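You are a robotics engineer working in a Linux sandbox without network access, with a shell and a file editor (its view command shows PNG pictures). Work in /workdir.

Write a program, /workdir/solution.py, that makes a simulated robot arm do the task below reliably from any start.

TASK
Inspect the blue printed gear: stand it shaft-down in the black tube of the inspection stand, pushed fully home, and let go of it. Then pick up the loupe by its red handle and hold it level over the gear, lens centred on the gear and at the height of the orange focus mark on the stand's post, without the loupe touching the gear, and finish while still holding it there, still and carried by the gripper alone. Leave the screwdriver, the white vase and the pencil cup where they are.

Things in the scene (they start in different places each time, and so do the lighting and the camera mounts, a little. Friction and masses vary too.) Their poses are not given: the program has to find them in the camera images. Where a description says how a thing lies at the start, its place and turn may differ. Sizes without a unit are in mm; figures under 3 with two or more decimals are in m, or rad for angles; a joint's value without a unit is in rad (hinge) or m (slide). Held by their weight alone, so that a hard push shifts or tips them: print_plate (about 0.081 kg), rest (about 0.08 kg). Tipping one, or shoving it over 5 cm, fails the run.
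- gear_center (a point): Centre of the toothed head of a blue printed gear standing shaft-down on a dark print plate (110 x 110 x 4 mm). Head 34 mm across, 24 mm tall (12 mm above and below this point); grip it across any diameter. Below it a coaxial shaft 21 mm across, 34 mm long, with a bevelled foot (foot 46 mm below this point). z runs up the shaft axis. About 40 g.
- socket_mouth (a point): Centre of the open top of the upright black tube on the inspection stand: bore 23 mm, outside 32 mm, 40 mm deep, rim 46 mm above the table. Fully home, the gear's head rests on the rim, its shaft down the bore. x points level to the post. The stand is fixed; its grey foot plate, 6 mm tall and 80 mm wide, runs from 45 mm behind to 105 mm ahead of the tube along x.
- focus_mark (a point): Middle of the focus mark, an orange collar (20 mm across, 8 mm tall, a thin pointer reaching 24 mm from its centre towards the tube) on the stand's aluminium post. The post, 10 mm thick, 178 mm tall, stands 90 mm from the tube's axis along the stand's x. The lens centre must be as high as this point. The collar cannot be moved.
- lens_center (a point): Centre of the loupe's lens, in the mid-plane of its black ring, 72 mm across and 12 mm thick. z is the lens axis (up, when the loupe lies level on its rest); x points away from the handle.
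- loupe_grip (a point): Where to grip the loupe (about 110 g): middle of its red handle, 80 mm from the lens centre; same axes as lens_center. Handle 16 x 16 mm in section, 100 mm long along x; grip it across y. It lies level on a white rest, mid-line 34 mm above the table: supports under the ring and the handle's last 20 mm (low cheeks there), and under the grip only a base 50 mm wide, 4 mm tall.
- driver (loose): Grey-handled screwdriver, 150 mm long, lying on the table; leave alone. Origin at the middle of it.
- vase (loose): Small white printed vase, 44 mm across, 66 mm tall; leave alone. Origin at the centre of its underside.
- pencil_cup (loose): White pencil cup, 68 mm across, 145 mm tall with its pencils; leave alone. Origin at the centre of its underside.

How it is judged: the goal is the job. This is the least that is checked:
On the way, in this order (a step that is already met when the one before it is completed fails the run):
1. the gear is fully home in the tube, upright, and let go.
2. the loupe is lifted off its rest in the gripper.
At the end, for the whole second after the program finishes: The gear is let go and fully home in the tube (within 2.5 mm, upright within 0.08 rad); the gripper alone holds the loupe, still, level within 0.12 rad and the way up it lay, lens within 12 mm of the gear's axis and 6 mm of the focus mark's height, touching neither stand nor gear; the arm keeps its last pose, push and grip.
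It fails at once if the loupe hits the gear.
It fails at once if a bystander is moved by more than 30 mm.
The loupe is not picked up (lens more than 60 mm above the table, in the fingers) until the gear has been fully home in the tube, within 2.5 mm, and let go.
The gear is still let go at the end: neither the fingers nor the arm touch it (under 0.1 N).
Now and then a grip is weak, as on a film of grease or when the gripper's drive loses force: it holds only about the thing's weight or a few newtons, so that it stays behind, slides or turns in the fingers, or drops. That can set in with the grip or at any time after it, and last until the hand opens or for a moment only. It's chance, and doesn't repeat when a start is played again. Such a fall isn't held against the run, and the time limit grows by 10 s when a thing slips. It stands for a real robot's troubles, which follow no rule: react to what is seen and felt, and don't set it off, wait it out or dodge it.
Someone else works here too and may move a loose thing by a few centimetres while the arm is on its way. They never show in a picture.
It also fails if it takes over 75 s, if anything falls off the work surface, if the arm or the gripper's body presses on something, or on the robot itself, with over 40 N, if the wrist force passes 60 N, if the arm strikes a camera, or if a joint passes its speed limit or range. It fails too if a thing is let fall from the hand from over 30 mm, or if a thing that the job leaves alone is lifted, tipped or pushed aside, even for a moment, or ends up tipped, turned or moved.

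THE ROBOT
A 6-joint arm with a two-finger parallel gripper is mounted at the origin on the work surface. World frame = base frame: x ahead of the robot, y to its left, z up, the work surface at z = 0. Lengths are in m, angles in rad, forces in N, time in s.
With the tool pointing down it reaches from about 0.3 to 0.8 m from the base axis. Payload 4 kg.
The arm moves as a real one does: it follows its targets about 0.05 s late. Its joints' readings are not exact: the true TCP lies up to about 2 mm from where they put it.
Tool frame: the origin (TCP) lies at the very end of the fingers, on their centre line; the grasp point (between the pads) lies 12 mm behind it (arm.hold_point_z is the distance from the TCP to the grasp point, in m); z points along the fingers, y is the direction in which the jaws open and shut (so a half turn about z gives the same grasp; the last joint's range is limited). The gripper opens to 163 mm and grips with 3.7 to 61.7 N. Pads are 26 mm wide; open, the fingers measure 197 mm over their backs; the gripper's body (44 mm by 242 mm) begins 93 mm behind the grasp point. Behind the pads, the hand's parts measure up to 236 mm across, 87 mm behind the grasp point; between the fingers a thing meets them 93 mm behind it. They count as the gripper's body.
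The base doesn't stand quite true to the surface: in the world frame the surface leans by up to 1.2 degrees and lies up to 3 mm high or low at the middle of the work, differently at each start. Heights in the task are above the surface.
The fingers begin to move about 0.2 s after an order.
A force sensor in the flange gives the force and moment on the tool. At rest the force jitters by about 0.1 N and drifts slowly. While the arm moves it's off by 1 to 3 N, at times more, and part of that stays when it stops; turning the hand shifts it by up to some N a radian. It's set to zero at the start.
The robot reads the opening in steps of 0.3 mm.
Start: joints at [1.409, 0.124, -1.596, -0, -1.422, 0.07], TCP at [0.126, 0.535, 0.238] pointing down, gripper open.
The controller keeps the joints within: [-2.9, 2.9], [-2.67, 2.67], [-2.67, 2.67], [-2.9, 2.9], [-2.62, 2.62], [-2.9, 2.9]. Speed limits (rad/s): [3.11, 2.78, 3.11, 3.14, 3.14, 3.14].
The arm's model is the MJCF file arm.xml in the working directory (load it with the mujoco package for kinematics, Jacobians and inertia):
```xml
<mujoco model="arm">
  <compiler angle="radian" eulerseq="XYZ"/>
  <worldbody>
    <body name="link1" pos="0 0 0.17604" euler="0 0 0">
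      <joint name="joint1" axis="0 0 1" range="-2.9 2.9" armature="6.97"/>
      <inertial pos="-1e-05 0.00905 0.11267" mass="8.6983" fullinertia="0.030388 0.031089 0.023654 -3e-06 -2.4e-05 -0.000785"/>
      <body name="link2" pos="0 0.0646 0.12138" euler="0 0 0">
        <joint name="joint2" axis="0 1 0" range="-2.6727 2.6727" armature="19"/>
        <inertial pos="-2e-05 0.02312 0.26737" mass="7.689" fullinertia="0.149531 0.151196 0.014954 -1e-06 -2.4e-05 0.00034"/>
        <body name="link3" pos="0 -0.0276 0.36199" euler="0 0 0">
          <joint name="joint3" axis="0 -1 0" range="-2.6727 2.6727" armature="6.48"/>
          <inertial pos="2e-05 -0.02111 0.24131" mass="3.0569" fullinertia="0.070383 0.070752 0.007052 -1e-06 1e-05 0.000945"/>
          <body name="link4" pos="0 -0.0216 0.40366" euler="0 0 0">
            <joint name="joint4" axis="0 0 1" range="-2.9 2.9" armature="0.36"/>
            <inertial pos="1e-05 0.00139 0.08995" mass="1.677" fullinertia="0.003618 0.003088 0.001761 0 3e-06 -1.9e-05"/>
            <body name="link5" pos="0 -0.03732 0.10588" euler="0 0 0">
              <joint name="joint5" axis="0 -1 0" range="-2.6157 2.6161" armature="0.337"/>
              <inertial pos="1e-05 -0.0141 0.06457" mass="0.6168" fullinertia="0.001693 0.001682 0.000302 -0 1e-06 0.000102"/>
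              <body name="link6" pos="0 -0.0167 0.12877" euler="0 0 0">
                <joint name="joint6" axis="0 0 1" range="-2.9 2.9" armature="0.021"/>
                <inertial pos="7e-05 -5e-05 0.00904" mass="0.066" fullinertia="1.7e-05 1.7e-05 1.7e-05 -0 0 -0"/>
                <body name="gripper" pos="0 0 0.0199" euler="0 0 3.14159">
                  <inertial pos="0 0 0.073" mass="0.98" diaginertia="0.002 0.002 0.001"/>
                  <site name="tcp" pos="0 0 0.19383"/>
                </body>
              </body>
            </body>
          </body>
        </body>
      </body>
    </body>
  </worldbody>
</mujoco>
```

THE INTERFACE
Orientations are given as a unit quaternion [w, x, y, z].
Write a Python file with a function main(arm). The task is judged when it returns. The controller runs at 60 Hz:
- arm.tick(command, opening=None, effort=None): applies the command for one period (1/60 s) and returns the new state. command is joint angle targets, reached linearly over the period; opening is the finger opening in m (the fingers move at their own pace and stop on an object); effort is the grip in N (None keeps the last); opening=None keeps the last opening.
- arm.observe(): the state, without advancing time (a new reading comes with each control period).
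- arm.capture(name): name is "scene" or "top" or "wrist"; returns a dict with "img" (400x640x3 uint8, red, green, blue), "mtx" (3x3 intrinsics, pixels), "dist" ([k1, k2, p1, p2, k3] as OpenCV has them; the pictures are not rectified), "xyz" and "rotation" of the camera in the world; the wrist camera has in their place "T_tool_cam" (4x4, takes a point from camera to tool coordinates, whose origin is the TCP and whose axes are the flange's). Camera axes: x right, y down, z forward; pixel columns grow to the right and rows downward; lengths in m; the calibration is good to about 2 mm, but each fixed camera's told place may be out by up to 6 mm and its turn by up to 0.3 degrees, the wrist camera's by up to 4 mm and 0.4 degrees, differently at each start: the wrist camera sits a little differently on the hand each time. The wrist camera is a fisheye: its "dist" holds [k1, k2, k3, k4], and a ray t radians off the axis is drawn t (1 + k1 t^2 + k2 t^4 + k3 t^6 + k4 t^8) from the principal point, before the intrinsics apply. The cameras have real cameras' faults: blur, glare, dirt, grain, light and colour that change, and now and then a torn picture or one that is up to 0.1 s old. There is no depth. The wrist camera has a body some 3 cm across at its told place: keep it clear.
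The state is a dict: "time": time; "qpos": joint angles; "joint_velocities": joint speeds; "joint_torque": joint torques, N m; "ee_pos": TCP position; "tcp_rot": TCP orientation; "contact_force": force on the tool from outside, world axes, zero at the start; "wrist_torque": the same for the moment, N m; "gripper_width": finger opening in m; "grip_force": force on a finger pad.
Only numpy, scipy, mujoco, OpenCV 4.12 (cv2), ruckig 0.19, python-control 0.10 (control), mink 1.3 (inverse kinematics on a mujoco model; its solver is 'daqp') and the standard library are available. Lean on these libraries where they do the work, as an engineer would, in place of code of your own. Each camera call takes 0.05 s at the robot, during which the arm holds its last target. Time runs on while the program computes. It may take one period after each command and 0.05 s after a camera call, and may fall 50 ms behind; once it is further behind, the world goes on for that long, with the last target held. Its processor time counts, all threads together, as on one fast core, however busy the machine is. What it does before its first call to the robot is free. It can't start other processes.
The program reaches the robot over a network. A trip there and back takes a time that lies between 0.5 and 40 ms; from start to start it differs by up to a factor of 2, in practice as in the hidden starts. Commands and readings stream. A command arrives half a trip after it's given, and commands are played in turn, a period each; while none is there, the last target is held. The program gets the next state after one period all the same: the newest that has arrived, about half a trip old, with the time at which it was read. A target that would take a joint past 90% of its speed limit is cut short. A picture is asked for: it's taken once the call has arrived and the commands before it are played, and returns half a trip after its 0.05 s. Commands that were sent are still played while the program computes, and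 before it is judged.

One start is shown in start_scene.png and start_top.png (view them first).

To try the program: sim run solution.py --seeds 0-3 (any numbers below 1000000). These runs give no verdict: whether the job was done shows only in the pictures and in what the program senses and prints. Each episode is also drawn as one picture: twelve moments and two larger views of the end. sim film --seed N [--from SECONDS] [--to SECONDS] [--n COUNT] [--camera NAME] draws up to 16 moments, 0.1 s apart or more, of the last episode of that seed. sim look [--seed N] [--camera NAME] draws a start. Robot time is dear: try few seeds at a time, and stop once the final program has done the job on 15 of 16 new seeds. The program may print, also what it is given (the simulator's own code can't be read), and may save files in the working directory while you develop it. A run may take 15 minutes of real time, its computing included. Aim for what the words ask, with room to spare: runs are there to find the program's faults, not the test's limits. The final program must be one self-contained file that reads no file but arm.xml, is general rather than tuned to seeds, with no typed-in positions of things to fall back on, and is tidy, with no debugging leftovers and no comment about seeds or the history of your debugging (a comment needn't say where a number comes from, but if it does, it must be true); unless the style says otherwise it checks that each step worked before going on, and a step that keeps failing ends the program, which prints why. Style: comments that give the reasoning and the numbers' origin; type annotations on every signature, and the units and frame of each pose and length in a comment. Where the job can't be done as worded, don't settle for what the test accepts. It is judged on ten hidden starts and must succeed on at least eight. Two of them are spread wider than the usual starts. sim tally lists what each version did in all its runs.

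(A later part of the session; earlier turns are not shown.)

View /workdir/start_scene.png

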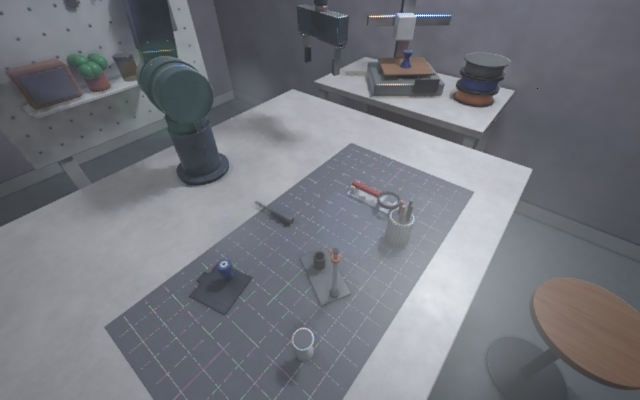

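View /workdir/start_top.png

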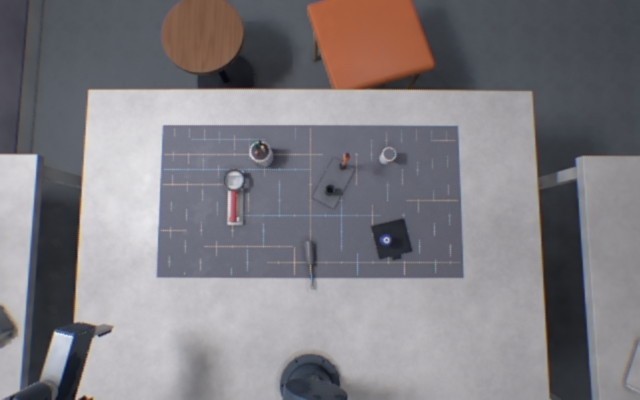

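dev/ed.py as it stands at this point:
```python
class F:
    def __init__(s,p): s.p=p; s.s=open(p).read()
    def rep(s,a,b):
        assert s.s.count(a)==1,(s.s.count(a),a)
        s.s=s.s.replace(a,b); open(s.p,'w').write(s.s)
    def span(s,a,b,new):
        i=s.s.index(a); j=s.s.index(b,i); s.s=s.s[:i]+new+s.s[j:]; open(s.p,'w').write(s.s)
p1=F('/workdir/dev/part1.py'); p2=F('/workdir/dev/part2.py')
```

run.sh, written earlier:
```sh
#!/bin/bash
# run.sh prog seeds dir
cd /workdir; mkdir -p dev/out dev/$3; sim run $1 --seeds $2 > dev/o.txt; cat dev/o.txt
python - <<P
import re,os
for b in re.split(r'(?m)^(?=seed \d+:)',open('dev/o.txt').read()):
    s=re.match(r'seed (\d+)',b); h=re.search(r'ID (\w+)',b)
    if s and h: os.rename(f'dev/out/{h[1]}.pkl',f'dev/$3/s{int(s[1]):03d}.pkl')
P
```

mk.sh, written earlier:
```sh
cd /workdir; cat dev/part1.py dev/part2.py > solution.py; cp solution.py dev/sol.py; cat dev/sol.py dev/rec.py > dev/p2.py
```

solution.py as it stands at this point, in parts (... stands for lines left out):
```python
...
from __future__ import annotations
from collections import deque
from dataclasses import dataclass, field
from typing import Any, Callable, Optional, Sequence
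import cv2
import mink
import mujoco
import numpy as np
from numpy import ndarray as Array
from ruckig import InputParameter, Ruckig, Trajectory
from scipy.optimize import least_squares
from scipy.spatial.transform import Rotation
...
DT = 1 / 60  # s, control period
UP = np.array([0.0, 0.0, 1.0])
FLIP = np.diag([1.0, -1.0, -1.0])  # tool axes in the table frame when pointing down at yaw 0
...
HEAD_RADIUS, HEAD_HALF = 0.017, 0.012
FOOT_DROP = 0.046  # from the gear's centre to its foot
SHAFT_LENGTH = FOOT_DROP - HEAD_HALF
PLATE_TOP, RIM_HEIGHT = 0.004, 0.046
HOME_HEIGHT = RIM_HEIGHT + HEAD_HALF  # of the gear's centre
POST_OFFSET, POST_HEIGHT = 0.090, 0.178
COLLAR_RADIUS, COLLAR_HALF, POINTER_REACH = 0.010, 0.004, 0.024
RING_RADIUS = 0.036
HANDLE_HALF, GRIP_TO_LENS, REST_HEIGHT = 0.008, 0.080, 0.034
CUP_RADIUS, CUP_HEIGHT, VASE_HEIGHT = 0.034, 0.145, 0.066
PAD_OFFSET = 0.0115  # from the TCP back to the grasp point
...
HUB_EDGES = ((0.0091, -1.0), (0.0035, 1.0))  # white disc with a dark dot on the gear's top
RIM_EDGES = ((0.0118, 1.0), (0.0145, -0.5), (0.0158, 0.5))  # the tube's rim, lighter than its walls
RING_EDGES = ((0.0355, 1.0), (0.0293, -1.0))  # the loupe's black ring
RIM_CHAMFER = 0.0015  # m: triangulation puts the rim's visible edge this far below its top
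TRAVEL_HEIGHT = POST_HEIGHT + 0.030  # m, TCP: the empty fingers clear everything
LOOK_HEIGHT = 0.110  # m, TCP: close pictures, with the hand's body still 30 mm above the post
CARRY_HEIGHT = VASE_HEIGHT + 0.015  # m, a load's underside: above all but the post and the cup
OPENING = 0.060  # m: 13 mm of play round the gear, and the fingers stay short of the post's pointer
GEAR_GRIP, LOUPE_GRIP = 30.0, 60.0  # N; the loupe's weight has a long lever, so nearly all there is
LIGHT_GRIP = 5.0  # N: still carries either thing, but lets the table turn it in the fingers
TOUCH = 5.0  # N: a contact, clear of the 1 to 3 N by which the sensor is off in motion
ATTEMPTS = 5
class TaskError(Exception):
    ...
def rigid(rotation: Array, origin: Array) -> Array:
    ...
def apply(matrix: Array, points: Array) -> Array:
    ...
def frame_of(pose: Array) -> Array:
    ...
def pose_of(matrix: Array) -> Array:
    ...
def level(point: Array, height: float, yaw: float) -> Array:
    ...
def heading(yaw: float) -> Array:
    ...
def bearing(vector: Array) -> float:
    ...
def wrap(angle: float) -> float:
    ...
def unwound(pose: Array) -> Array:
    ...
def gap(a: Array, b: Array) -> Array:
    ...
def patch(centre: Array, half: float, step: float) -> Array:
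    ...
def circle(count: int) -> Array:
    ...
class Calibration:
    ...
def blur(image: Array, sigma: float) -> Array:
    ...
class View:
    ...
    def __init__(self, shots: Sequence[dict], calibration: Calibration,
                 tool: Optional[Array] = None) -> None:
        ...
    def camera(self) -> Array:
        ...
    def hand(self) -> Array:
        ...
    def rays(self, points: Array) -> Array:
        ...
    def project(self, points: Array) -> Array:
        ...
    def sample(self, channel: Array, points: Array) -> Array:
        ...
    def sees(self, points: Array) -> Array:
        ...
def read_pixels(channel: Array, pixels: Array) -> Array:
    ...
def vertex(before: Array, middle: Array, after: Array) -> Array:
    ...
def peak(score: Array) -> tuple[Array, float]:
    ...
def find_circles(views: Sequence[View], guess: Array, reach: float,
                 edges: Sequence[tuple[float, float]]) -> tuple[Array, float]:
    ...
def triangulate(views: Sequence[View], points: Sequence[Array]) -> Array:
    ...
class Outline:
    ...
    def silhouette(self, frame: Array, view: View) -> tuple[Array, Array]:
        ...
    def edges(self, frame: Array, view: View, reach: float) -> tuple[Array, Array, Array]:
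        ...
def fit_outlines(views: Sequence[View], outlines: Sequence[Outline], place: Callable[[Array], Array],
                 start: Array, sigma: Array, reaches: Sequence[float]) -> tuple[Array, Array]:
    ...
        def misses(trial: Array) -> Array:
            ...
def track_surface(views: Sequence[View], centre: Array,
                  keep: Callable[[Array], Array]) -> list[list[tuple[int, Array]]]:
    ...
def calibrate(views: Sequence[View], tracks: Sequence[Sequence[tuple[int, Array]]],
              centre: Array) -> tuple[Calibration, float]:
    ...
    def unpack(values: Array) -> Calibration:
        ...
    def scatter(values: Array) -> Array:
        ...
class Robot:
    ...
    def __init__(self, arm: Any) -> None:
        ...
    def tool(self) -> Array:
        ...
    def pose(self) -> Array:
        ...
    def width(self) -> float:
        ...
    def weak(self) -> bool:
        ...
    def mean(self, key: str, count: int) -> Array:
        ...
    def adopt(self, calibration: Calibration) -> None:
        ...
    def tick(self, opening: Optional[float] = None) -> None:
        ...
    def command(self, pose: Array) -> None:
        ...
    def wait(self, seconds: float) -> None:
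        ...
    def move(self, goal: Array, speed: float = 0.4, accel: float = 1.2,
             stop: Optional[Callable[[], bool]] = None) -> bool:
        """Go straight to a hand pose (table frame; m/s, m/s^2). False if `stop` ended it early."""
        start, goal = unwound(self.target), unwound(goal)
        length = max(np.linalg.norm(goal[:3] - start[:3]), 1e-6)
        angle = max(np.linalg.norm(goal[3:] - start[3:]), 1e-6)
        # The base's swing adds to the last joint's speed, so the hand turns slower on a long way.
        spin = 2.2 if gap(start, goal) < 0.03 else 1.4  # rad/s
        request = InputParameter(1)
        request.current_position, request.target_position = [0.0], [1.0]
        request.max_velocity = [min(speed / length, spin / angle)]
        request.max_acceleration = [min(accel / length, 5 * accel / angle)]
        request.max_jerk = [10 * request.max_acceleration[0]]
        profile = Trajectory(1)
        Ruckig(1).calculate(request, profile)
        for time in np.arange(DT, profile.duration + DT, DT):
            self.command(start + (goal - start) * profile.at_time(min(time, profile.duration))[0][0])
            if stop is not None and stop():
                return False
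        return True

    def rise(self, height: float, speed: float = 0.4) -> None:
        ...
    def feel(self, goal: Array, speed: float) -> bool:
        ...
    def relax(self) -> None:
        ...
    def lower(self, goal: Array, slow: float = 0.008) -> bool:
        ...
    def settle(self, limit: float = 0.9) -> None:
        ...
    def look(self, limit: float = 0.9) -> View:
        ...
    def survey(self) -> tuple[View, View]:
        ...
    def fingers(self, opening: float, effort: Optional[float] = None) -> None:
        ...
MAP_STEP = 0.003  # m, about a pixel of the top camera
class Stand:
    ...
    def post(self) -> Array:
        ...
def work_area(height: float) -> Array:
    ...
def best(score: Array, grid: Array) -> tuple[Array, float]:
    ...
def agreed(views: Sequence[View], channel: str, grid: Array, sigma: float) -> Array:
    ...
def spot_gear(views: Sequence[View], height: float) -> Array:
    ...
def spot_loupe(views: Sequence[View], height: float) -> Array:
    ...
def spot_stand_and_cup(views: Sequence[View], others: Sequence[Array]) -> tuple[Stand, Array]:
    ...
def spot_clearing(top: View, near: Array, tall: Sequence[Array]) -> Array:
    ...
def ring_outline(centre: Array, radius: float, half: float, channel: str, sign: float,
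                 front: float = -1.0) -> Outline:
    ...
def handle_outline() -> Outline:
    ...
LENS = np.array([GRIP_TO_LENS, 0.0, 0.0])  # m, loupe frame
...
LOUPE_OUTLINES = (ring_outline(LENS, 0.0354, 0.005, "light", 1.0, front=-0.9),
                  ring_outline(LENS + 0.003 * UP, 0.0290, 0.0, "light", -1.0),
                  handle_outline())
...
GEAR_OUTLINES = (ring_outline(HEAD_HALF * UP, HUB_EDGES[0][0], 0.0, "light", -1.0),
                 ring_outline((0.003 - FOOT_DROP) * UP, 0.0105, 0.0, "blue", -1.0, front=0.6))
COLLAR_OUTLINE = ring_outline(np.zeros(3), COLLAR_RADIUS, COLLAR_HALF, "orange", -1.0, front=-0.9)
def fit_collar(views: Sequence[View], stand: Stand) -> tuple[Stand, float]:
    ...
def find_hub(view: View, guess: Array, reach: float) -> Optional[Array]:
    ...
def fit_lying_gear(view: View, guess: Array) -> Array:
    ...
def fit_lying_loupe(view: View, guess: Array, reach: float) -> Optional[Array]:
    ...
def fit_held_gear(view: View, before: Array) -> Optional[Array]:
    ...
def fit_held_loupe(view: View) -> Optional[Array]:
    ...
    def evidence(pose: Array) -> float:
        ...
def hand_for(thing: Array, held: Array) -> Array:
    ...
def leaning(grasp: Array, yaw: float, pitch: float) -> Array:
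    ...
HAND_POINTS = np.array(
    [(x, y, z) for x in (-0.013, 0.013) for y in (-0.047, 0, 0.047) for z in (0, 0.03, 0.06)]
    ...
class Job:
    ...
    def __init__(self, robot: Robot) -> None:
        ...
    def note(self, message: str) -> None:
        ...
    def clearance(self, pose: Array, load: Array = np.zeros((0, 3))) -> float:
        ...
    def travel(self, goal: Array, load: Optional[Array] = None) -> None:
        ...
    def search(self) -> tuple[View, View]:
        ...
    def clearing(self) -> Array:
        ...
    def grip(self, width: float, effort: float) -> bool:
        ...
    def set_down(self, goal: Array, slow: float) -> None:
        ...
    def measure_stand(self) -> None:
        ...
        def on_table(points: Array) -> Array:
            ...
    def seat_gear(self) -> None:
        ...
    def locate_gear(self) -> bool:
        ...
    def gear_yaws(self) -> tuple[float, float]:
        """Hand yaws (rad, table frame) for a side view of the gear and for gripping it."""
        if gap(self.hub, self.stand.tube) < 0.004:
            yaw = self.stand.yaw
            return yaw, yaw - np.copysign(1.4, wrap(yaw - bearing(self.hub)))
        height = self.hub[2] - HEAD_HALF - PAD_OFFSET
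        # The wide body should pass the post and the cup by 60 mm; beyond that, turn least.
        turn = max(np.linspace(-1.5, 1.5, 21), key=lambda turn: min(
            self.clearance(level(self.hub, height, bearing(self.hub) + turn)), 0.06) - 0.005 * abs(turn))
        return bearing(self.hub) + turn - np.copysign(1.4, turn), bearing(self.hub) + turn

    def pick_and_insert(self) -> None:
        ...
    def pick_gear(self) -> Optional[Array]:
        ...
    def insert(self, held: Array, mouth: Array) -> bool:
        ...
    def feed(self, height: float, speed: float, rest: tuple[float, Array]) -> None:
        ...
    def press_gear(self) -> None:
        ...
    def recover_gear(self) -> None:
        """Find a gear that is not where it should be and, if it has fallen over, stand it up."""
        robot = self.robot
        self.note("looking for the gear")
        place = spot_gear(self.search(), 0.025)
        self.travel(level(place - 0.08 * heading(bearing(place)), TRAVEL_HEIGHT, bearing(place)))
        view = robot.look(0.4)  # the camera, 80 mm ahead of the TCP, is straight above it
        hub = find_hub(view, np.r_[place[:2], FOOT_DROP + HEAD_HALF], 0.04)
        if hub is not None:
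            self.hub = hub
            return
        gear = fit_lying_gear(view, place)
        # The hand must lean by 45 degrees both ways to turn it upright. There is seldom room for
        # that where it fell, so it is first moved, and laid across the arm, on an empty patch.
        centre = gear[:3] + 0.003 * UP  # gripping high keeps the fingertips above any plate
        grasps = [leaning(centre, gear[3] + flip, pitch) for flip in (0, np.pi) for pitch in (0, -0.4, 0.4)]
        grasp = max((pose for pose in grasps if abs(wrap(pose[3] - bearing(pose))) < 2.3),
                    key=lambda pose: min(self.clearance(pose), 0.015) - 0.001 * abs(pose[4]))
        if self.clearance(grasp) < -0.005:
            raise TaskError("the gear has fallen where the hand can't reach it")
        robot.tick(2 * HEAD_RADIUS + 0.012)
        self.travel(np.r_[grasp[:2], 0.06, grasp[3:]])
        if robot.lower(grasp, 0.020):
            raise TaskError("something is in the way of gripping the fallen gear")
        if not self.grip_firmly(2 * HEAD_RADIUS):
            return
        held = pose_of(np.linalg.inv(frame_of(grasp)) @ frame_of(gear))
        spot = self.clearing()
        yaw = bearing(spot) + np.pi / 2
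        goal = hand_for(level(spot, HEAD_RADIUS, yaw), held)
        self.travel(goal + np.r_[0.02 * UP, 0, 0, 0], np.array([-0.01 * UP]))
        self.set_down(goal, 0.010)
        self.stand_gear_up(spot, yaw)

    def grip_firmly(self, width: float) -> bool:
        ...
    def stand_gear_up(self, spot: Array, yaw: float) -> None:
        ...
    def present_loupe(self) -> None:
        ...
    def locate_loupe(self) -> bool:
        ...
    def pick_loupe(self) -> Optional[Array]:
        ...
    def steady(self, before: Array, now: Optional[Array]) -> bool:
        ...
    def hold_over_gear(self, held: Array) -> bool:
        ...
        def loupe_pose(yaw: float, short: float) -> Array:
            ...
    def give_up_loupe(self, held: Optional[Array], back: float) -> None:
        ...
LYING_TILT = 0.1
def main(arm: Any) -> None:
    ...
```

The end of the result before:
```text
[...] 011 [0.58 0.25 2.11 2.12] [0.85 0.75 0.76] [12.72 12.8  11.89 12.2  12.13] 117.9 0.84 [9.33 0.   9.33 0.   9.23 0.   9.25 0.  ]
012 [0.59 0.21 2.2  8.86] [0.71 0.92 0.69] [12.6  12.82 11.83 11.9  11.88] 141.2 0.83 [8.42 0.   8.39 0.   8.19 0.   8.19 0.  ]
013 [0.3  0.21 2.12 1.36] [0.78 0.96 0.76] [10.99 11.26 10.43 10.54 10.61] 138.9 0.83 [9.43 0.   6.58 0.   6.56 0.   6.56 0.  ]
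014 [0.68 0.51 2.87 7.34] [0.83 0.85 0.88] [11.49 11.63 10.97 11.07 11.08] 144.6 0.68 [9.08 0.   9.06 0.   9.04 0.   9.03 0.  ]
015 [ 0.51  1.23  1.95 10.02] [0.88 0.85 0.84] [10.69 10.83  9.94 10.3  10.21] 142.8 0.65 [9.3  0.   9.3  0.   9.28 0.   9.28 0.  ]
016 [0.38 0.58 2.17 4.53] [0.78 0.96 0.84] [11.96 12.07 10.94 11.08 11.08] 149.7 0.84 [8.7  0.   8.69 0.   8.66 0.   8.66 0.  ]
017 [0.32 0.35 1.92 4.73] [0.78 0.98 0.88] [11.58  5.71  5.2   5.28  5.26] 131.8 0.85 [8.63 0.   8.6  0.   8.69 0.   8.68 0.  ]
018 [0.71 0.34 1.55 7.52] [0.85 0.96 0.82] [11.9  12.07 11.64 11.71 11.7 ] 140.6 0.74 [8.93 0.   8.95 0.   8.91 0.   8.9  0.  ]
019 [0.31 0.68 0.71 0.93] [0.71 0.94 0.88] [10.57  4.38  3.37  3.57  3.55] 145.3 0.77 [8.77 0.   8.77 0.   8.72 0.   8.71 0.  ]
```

```bash
cd /workdir; cat > dev/inj.py <<'E'

_tick=_Rec.tick
def _inj(s,q,o=None,e=None):
    st=s.st; w=st['gripper_width']; z=st['ee_pos'][2]; t=st['time']
    if not hasattr(s,'t0'): s.t0=None; s.k=0; s.done=False
    gear=0.03<w<0.036 and st['grip_force']>10 and z>0.10; loupe=0.014<w<0.018 and st['grip_force']>10 and z>0.075
    if s.t0 is None and (gear if MODE[0]=='g' else loupe): s.t0=t
    if s.t0 is not None and not s.done and t>s.t0+DELAY:
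        if MODE[1:]=='open':
            s.k+=1
            if s.k==1: print('INJECT',round(t,2))
            if s.k<=TICKS: o=(0.034 if MODE[0]=='g' else 0.016)+EXTRA
            else: o=0.0; s.done=True
        if MODE[1:]=='weak':
            if s.k==0: print('INJECT',round(t,2))
            s.k=1
            if o is not None and o>0.03: s.done=True
            else: e=3.7
    return _tick(s,q,o,e)
_Rec.tick=_inj
E
cat > dev/inj.sh <<'E'
cd /workdir; (cat dev/p2.py; echo "$1"; cat dev/inj.py) > dev/p4.py; dev/run.sh dev/p4.py $2 i | grep -v -E "printed|ID"
E
sh dev/inj.sh "MODE,DELAY,TICKS,EXTRA='gopen',0.9,20,0.008" 2,3,7
```

```text
seed 2: stopped at 75.00 s: out of time (75.0 s, 0.26 s of it while the program computed)
  peaks (forces smoothed over 0.04 s; joint_speed as a share of its limit): {'wrist_N': 9.99, 'joint_speed': 0.89}
      8.4 s  stand measured, focus mark at 122.0 mm
     16.4 s  weak grip on the gear, taking it again
    INJECT 20.73
     21.7 s  the gear has left the fingers
     23.5 s  looking for the gear
     66.3 s  gear home, its top at 69.7 mm
seed 3: stopped at 75.00 s: out of time (75.0 s, 0.28 s of it while the program computed)
  peaks (forces smoothed over 0.04 s; joint_speed as a share of its limit): {'wrist_N': 10.97, 'joint_speed': 0.89}
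      8.5 s  stand measured, focus mark at 133.5 mm
    INJECT 20.35
     21.1 s  the gear has left the fingers
     22.6 s  looking for the gear
     64.5 s  gear home, its top at 69.5 mm
seed 7: ran (74.53 s, 0.33 s of it while the program computed)
  peaks (forces smoothed over 0.04 s; joint_speed as a share of its limit): {'wrist_N': 12.01, 'joint_speed': 0.89}
      7.8 s  stand measured, focus mark at 115.4 mm
    INJECT 17.93
     18.6 s  the gear has left the fingers
     20.4 s  looking for the gear
     62.3 s  gear home, its top at 69.8 mm
     73.1 s  loupe in place, 1.1 mm and 0.002 rad off
seed 2 drawn, picture: /workdir/pics/film_64_2.png
seed 3 drawn, picture: /workdir/pics/film_64_3.png
seed 7 drawn, picture: /workdir/pics/film_64_7.png
3 run
```

```bash
cd /workdir; sim film --seed 3 --from 27 --to 52 --n 16; cd dev; python - <<'E'
import pickle,numpy as np
import matplotlib; matplotlib.use('Agg'); import matplotlib.pyplot as plt
d=pickle.load(open('i/s003.pkl','rb')); L=[l[3] for l in d['log']]; t=[s['time'] for s in L]
f,a=plt.subplots(4,1,figsize=(20,13)); a[0].plot(t,[s['ee_pos'] for s in L]); a[0].plot(t,[s['gripper_width']*3 for s in L]); a[1].plot(t,[s['qpos'] for s in L]); a[2].plot(t,[s['joint_velocities'] for s in L]);a[2].legend(list('123456'));a[3].plot(t,[s['contact_force'][2] for s in L])
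for c in d['shots']: a[0].axvline(c['t'],c='k',lw=.3)
for x in a: x.grid(); x.set_xticks(range(0,76,2))
plt.tight_layout();plt.savefig('m2.png')
E
```

View /workdir/dev/m2.png

```text
picture: /workdir/pics/part_0_3.png
```

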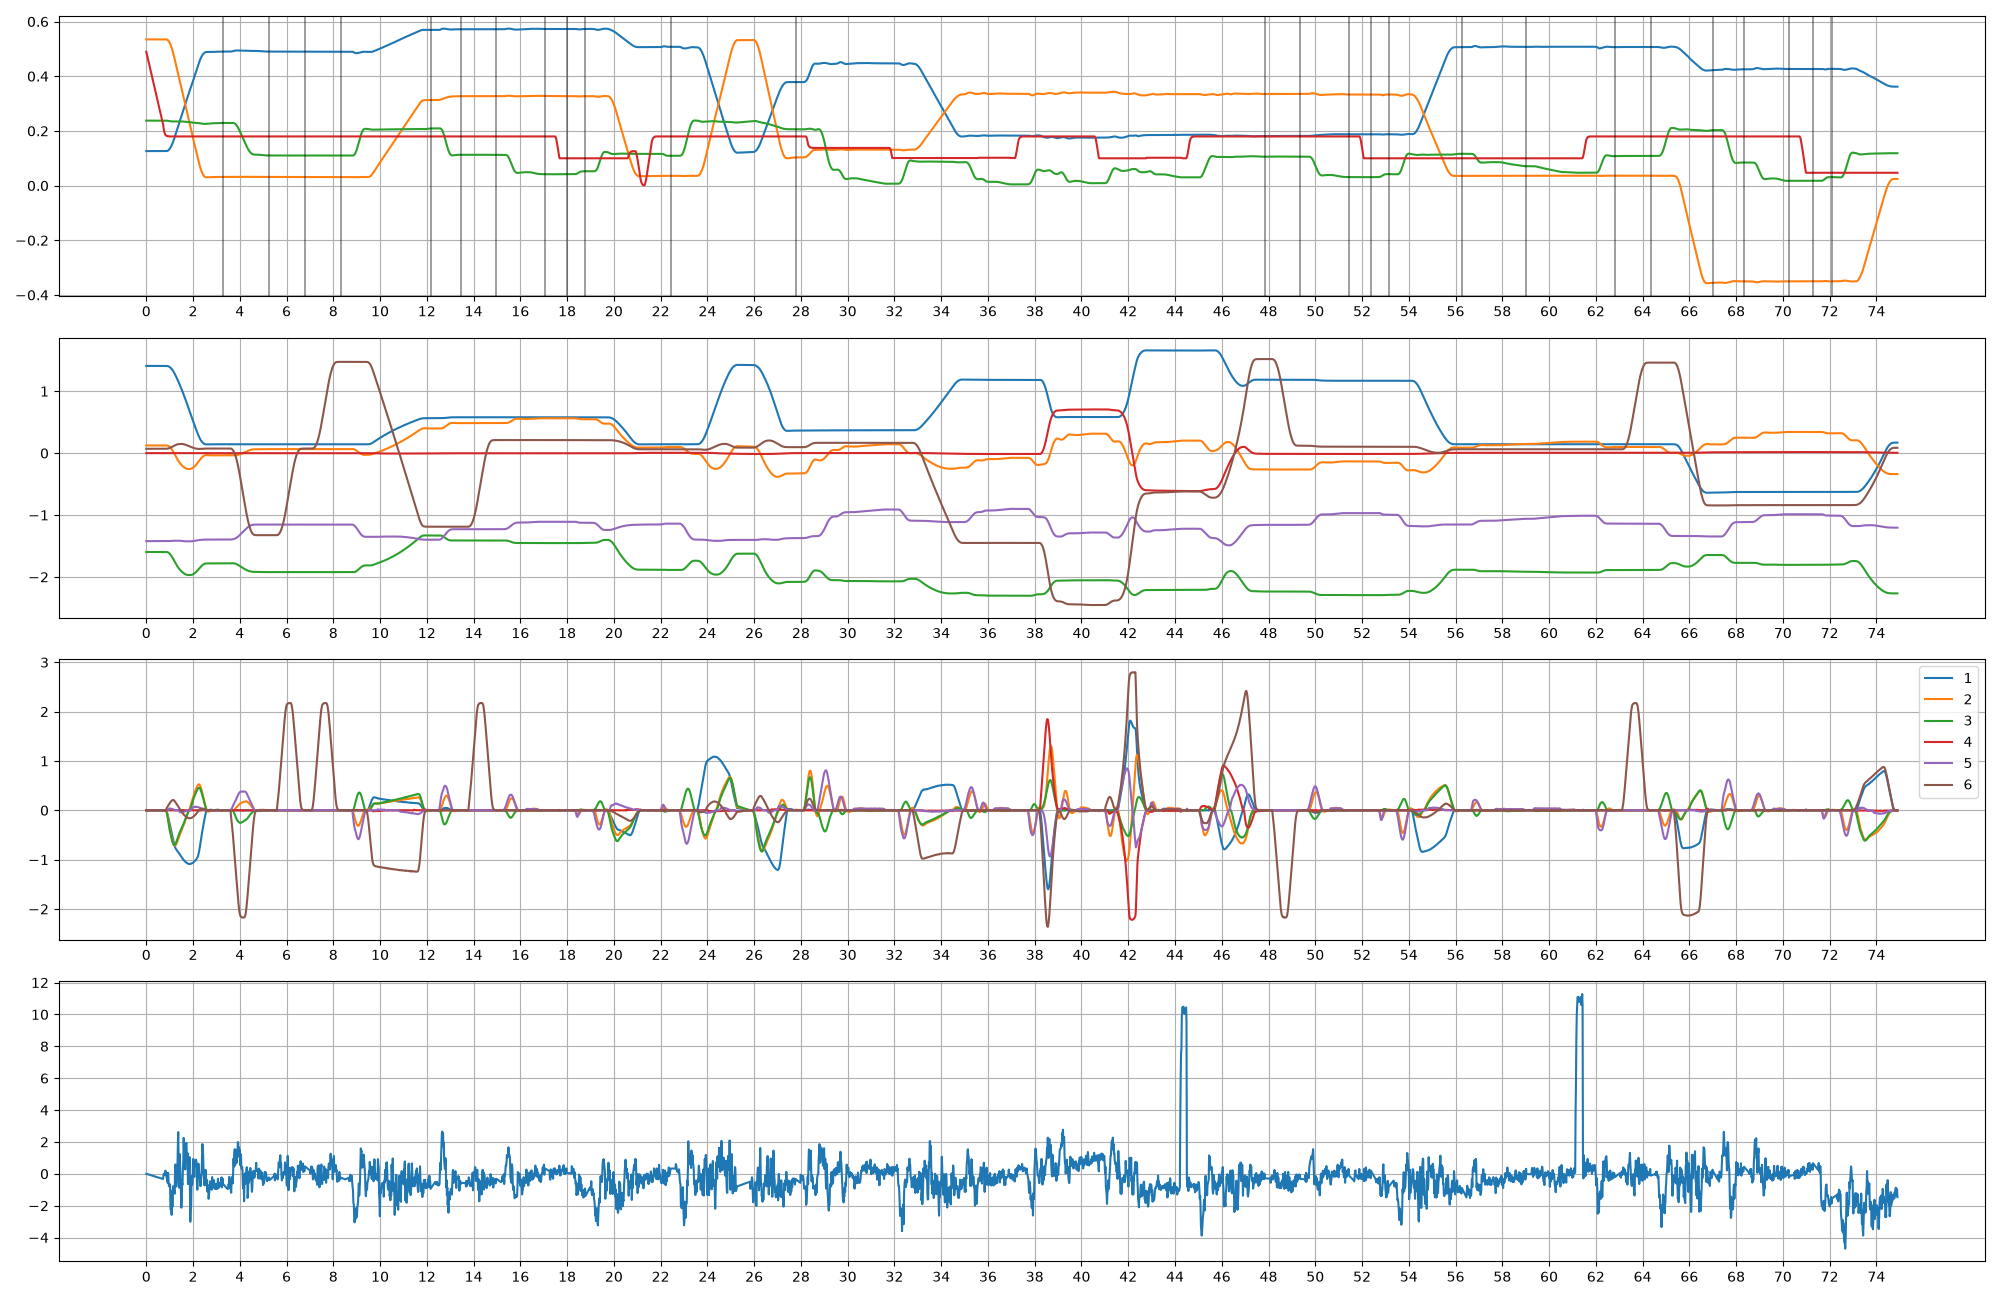

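```bash
cd /workdir/dev; python - <<'E'
from ed import *
p1.span("        # The base's swing adds","        request = Input",'''        # Travelling or leaning swings the base, which adds to the last joint's speed. These rates
        # (rad/s) keep every joint under the 90 percent at which the controller cuts a target short.
        spin = 1.1 if abs(goal[4] - start[4]) > 0.2 else 1.3 if gap(start, goal) > 0.03 else 2.2
''')
p2.rep('''        return bearing(self.hub) + turn - np.copysign(1.4, turn), bearing(self.hub) + turn
''','''        # The side view is on the side the hand is turned to already, if the last joint allows.
        now = wrap(self.robot.target[3] - bearing(self.robot.target))
        side = min((side for side in (turn - 1.4, turn + 1.4) if abs(side) < 2.3),
                   key=lambda side: abs(side - now))
        return bearing(self.hub) + side, bearing(self.hub) + turn
''')
p2.rep('''        place = spot_gear(self.search(), 0.025)
''','''        # From behind and above, the wrist camera takes in most of the table; only if that
        # shows nothing is the arm parked for the fixed cameras.
        yaw = bearing(robot.target)
        self.travel(level(0.36 * heading(yaw), TRAVEL_HEIGHT, yaw))
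        view, grid = robot.look(0.3), work_area(0.025)
        place, blue = best(blur(view.sample(view.blue, grid) * view.sees(grid), 3), grid)
        if blue < 0.15:
            place = spot_gear(self.search(), 0.025)
''')
p2.rep('''        self.set_down(goal, 0.010)
''','''        self.set_down(goal, 0.008)
''')
p2.rep('''        self.travel(goal + np.r_[0.02 * UP, 0, 0, 0], np.array([-0.01 * UP]))''','''        self.travel(goal + np.r_[0.008 * UP, 0, 0, 0], np.array([-0.01 * UP]))''')
E
sh mk.sh; sh inj.sh "MODE,DELAY,TICKS,EXTRA='lweak',0.8,0,0" 20,21 | grep -v drawn;  sh inj.sh "MODE,DELAY,TICKS,EXTRA='lopen',0.8,3,0.002" 22,23| grep -v drawn; sh inj.sh "MODE,DELAY,TICKS,EXTRA='lopen',0.7,20,0.01" 24,25| grep -v drawn
```

```text
seed 20: ran (56.27 s, 0.4 s of it while the program computed)
  peaks (forces smoothed over 0.04 s; joint_speed as a share of its limit): {'wrist_N': 10.43, 'joint_speed': 0.69}
      7.6 s  stand measured, focus mark at 119.1 mm
     26.2 s  gear home, its top at 70.1 mm
    INJECT 35.42
     36.9 s  weak grip on the loupe, putting it down
     54.8 s  loupe in place, 1.3 mm and 0.001 rad off
seed 21: ran (59.48 s, 0.29 s of it while the program computed)
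  peaks (forces smoothed over 0.04 s; joint_speed as a share of its limit): {'wrist_N': 8.08, 'joint_speed': 0.69}
      8.1 s  stand measured, focus mark at 131.4 mm
     28.7 s  gear home, its top at 69.7 mm
    INJECT 37.07
     38.2 s  weak grip on the loupe, putting it down
     58.1 s  loupe in place, 1.2 mm and 0.001 rad off
2 run
seed 22: ran (54.07 s, 0.35 s of it while the program computed)
  peaks (forces smoothed over 0.04 s; joint_speed as a share of its limit): {'wrist_N': 8.12, 'joint_speed': 0.69}
      8.2 s  stand measured, focus mark at 148.4 mm
     27.8 s  gear home, its top at 69.6 mm
    INJECT 36.77
     38.0 s  the loupe has left the fingers
     52.7 s  loupe in place, 0.8 mm and 0.001 rad off
seed 23: ran (53.75 s, 0.45 s of it while the program computed)
  peaks (forces smoothed over 0.04 s; joint_speed as a share of its limit): {'wrist_N': 9.08, 'joint_speed': 0.69}
      8.5 s  stand measured, focus mark at 122.8 mm
     28.5 s  gear home, its top at 70.0 mm
    INJECT 36.99
     38.2 s  the loupe has left the fingers
     52.3 s  loupe in place, 1.3 mm and 0.001 rad off
2 run
seed 24: ran (57.81 s, 0.42 s of it while the program computed)
  peaks (forces smoothed over 0.04 s; joint_speed as a share of its limit): {'wrist_N': 12.11, 'joint_speed': 0.69}
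      8.1 s  stand measured, focus mark at 148.7 mm
     27.9 s  gear home, its top at 69.2 mm
    INJECT 37.08
     39.8 s  the loupe has left the fingers
     56.3 s  loupe in place, 1.2 mm and 0.008 rad off
seed 25: ran (54.85 s, 0.33 s of it while the program computed)
  peaks (forces smoothed over 0.04 s; joint_speed as a share of its limit): {'wrist_N': 12.87, 'joint_speed': 0.69}
      8.0 s  stand measured, focus mark at 154.9 mm
     28.7 s  gear home, its top at 70.5 mm
    INJECT 37.48
     39.2 s  the loupe has left the fingers
     53.4 s  loupe in place, 1.4 mm and 0.004 rad off
2 run
```

```bash
cd /workdir; sim film --seed 21 --from 36.5 --to 52 --n 16; sim film --seed 24 --from 36.9 --to 39 --n 12; ls -t pics | head -8
```

```text
picture: /workdir/pics/part_1_21.png
picture: /workdir/pics/part_2_24.png
part_2_24.png
part_1_21.png
film_70_25.png
film_70_24.png
film_68_23.png
film_68_22.png
film_66_21.png
film_66_20.png
```

View /workdir/pics/part_1_21.png

View /workdir/pics/film_70_24.png

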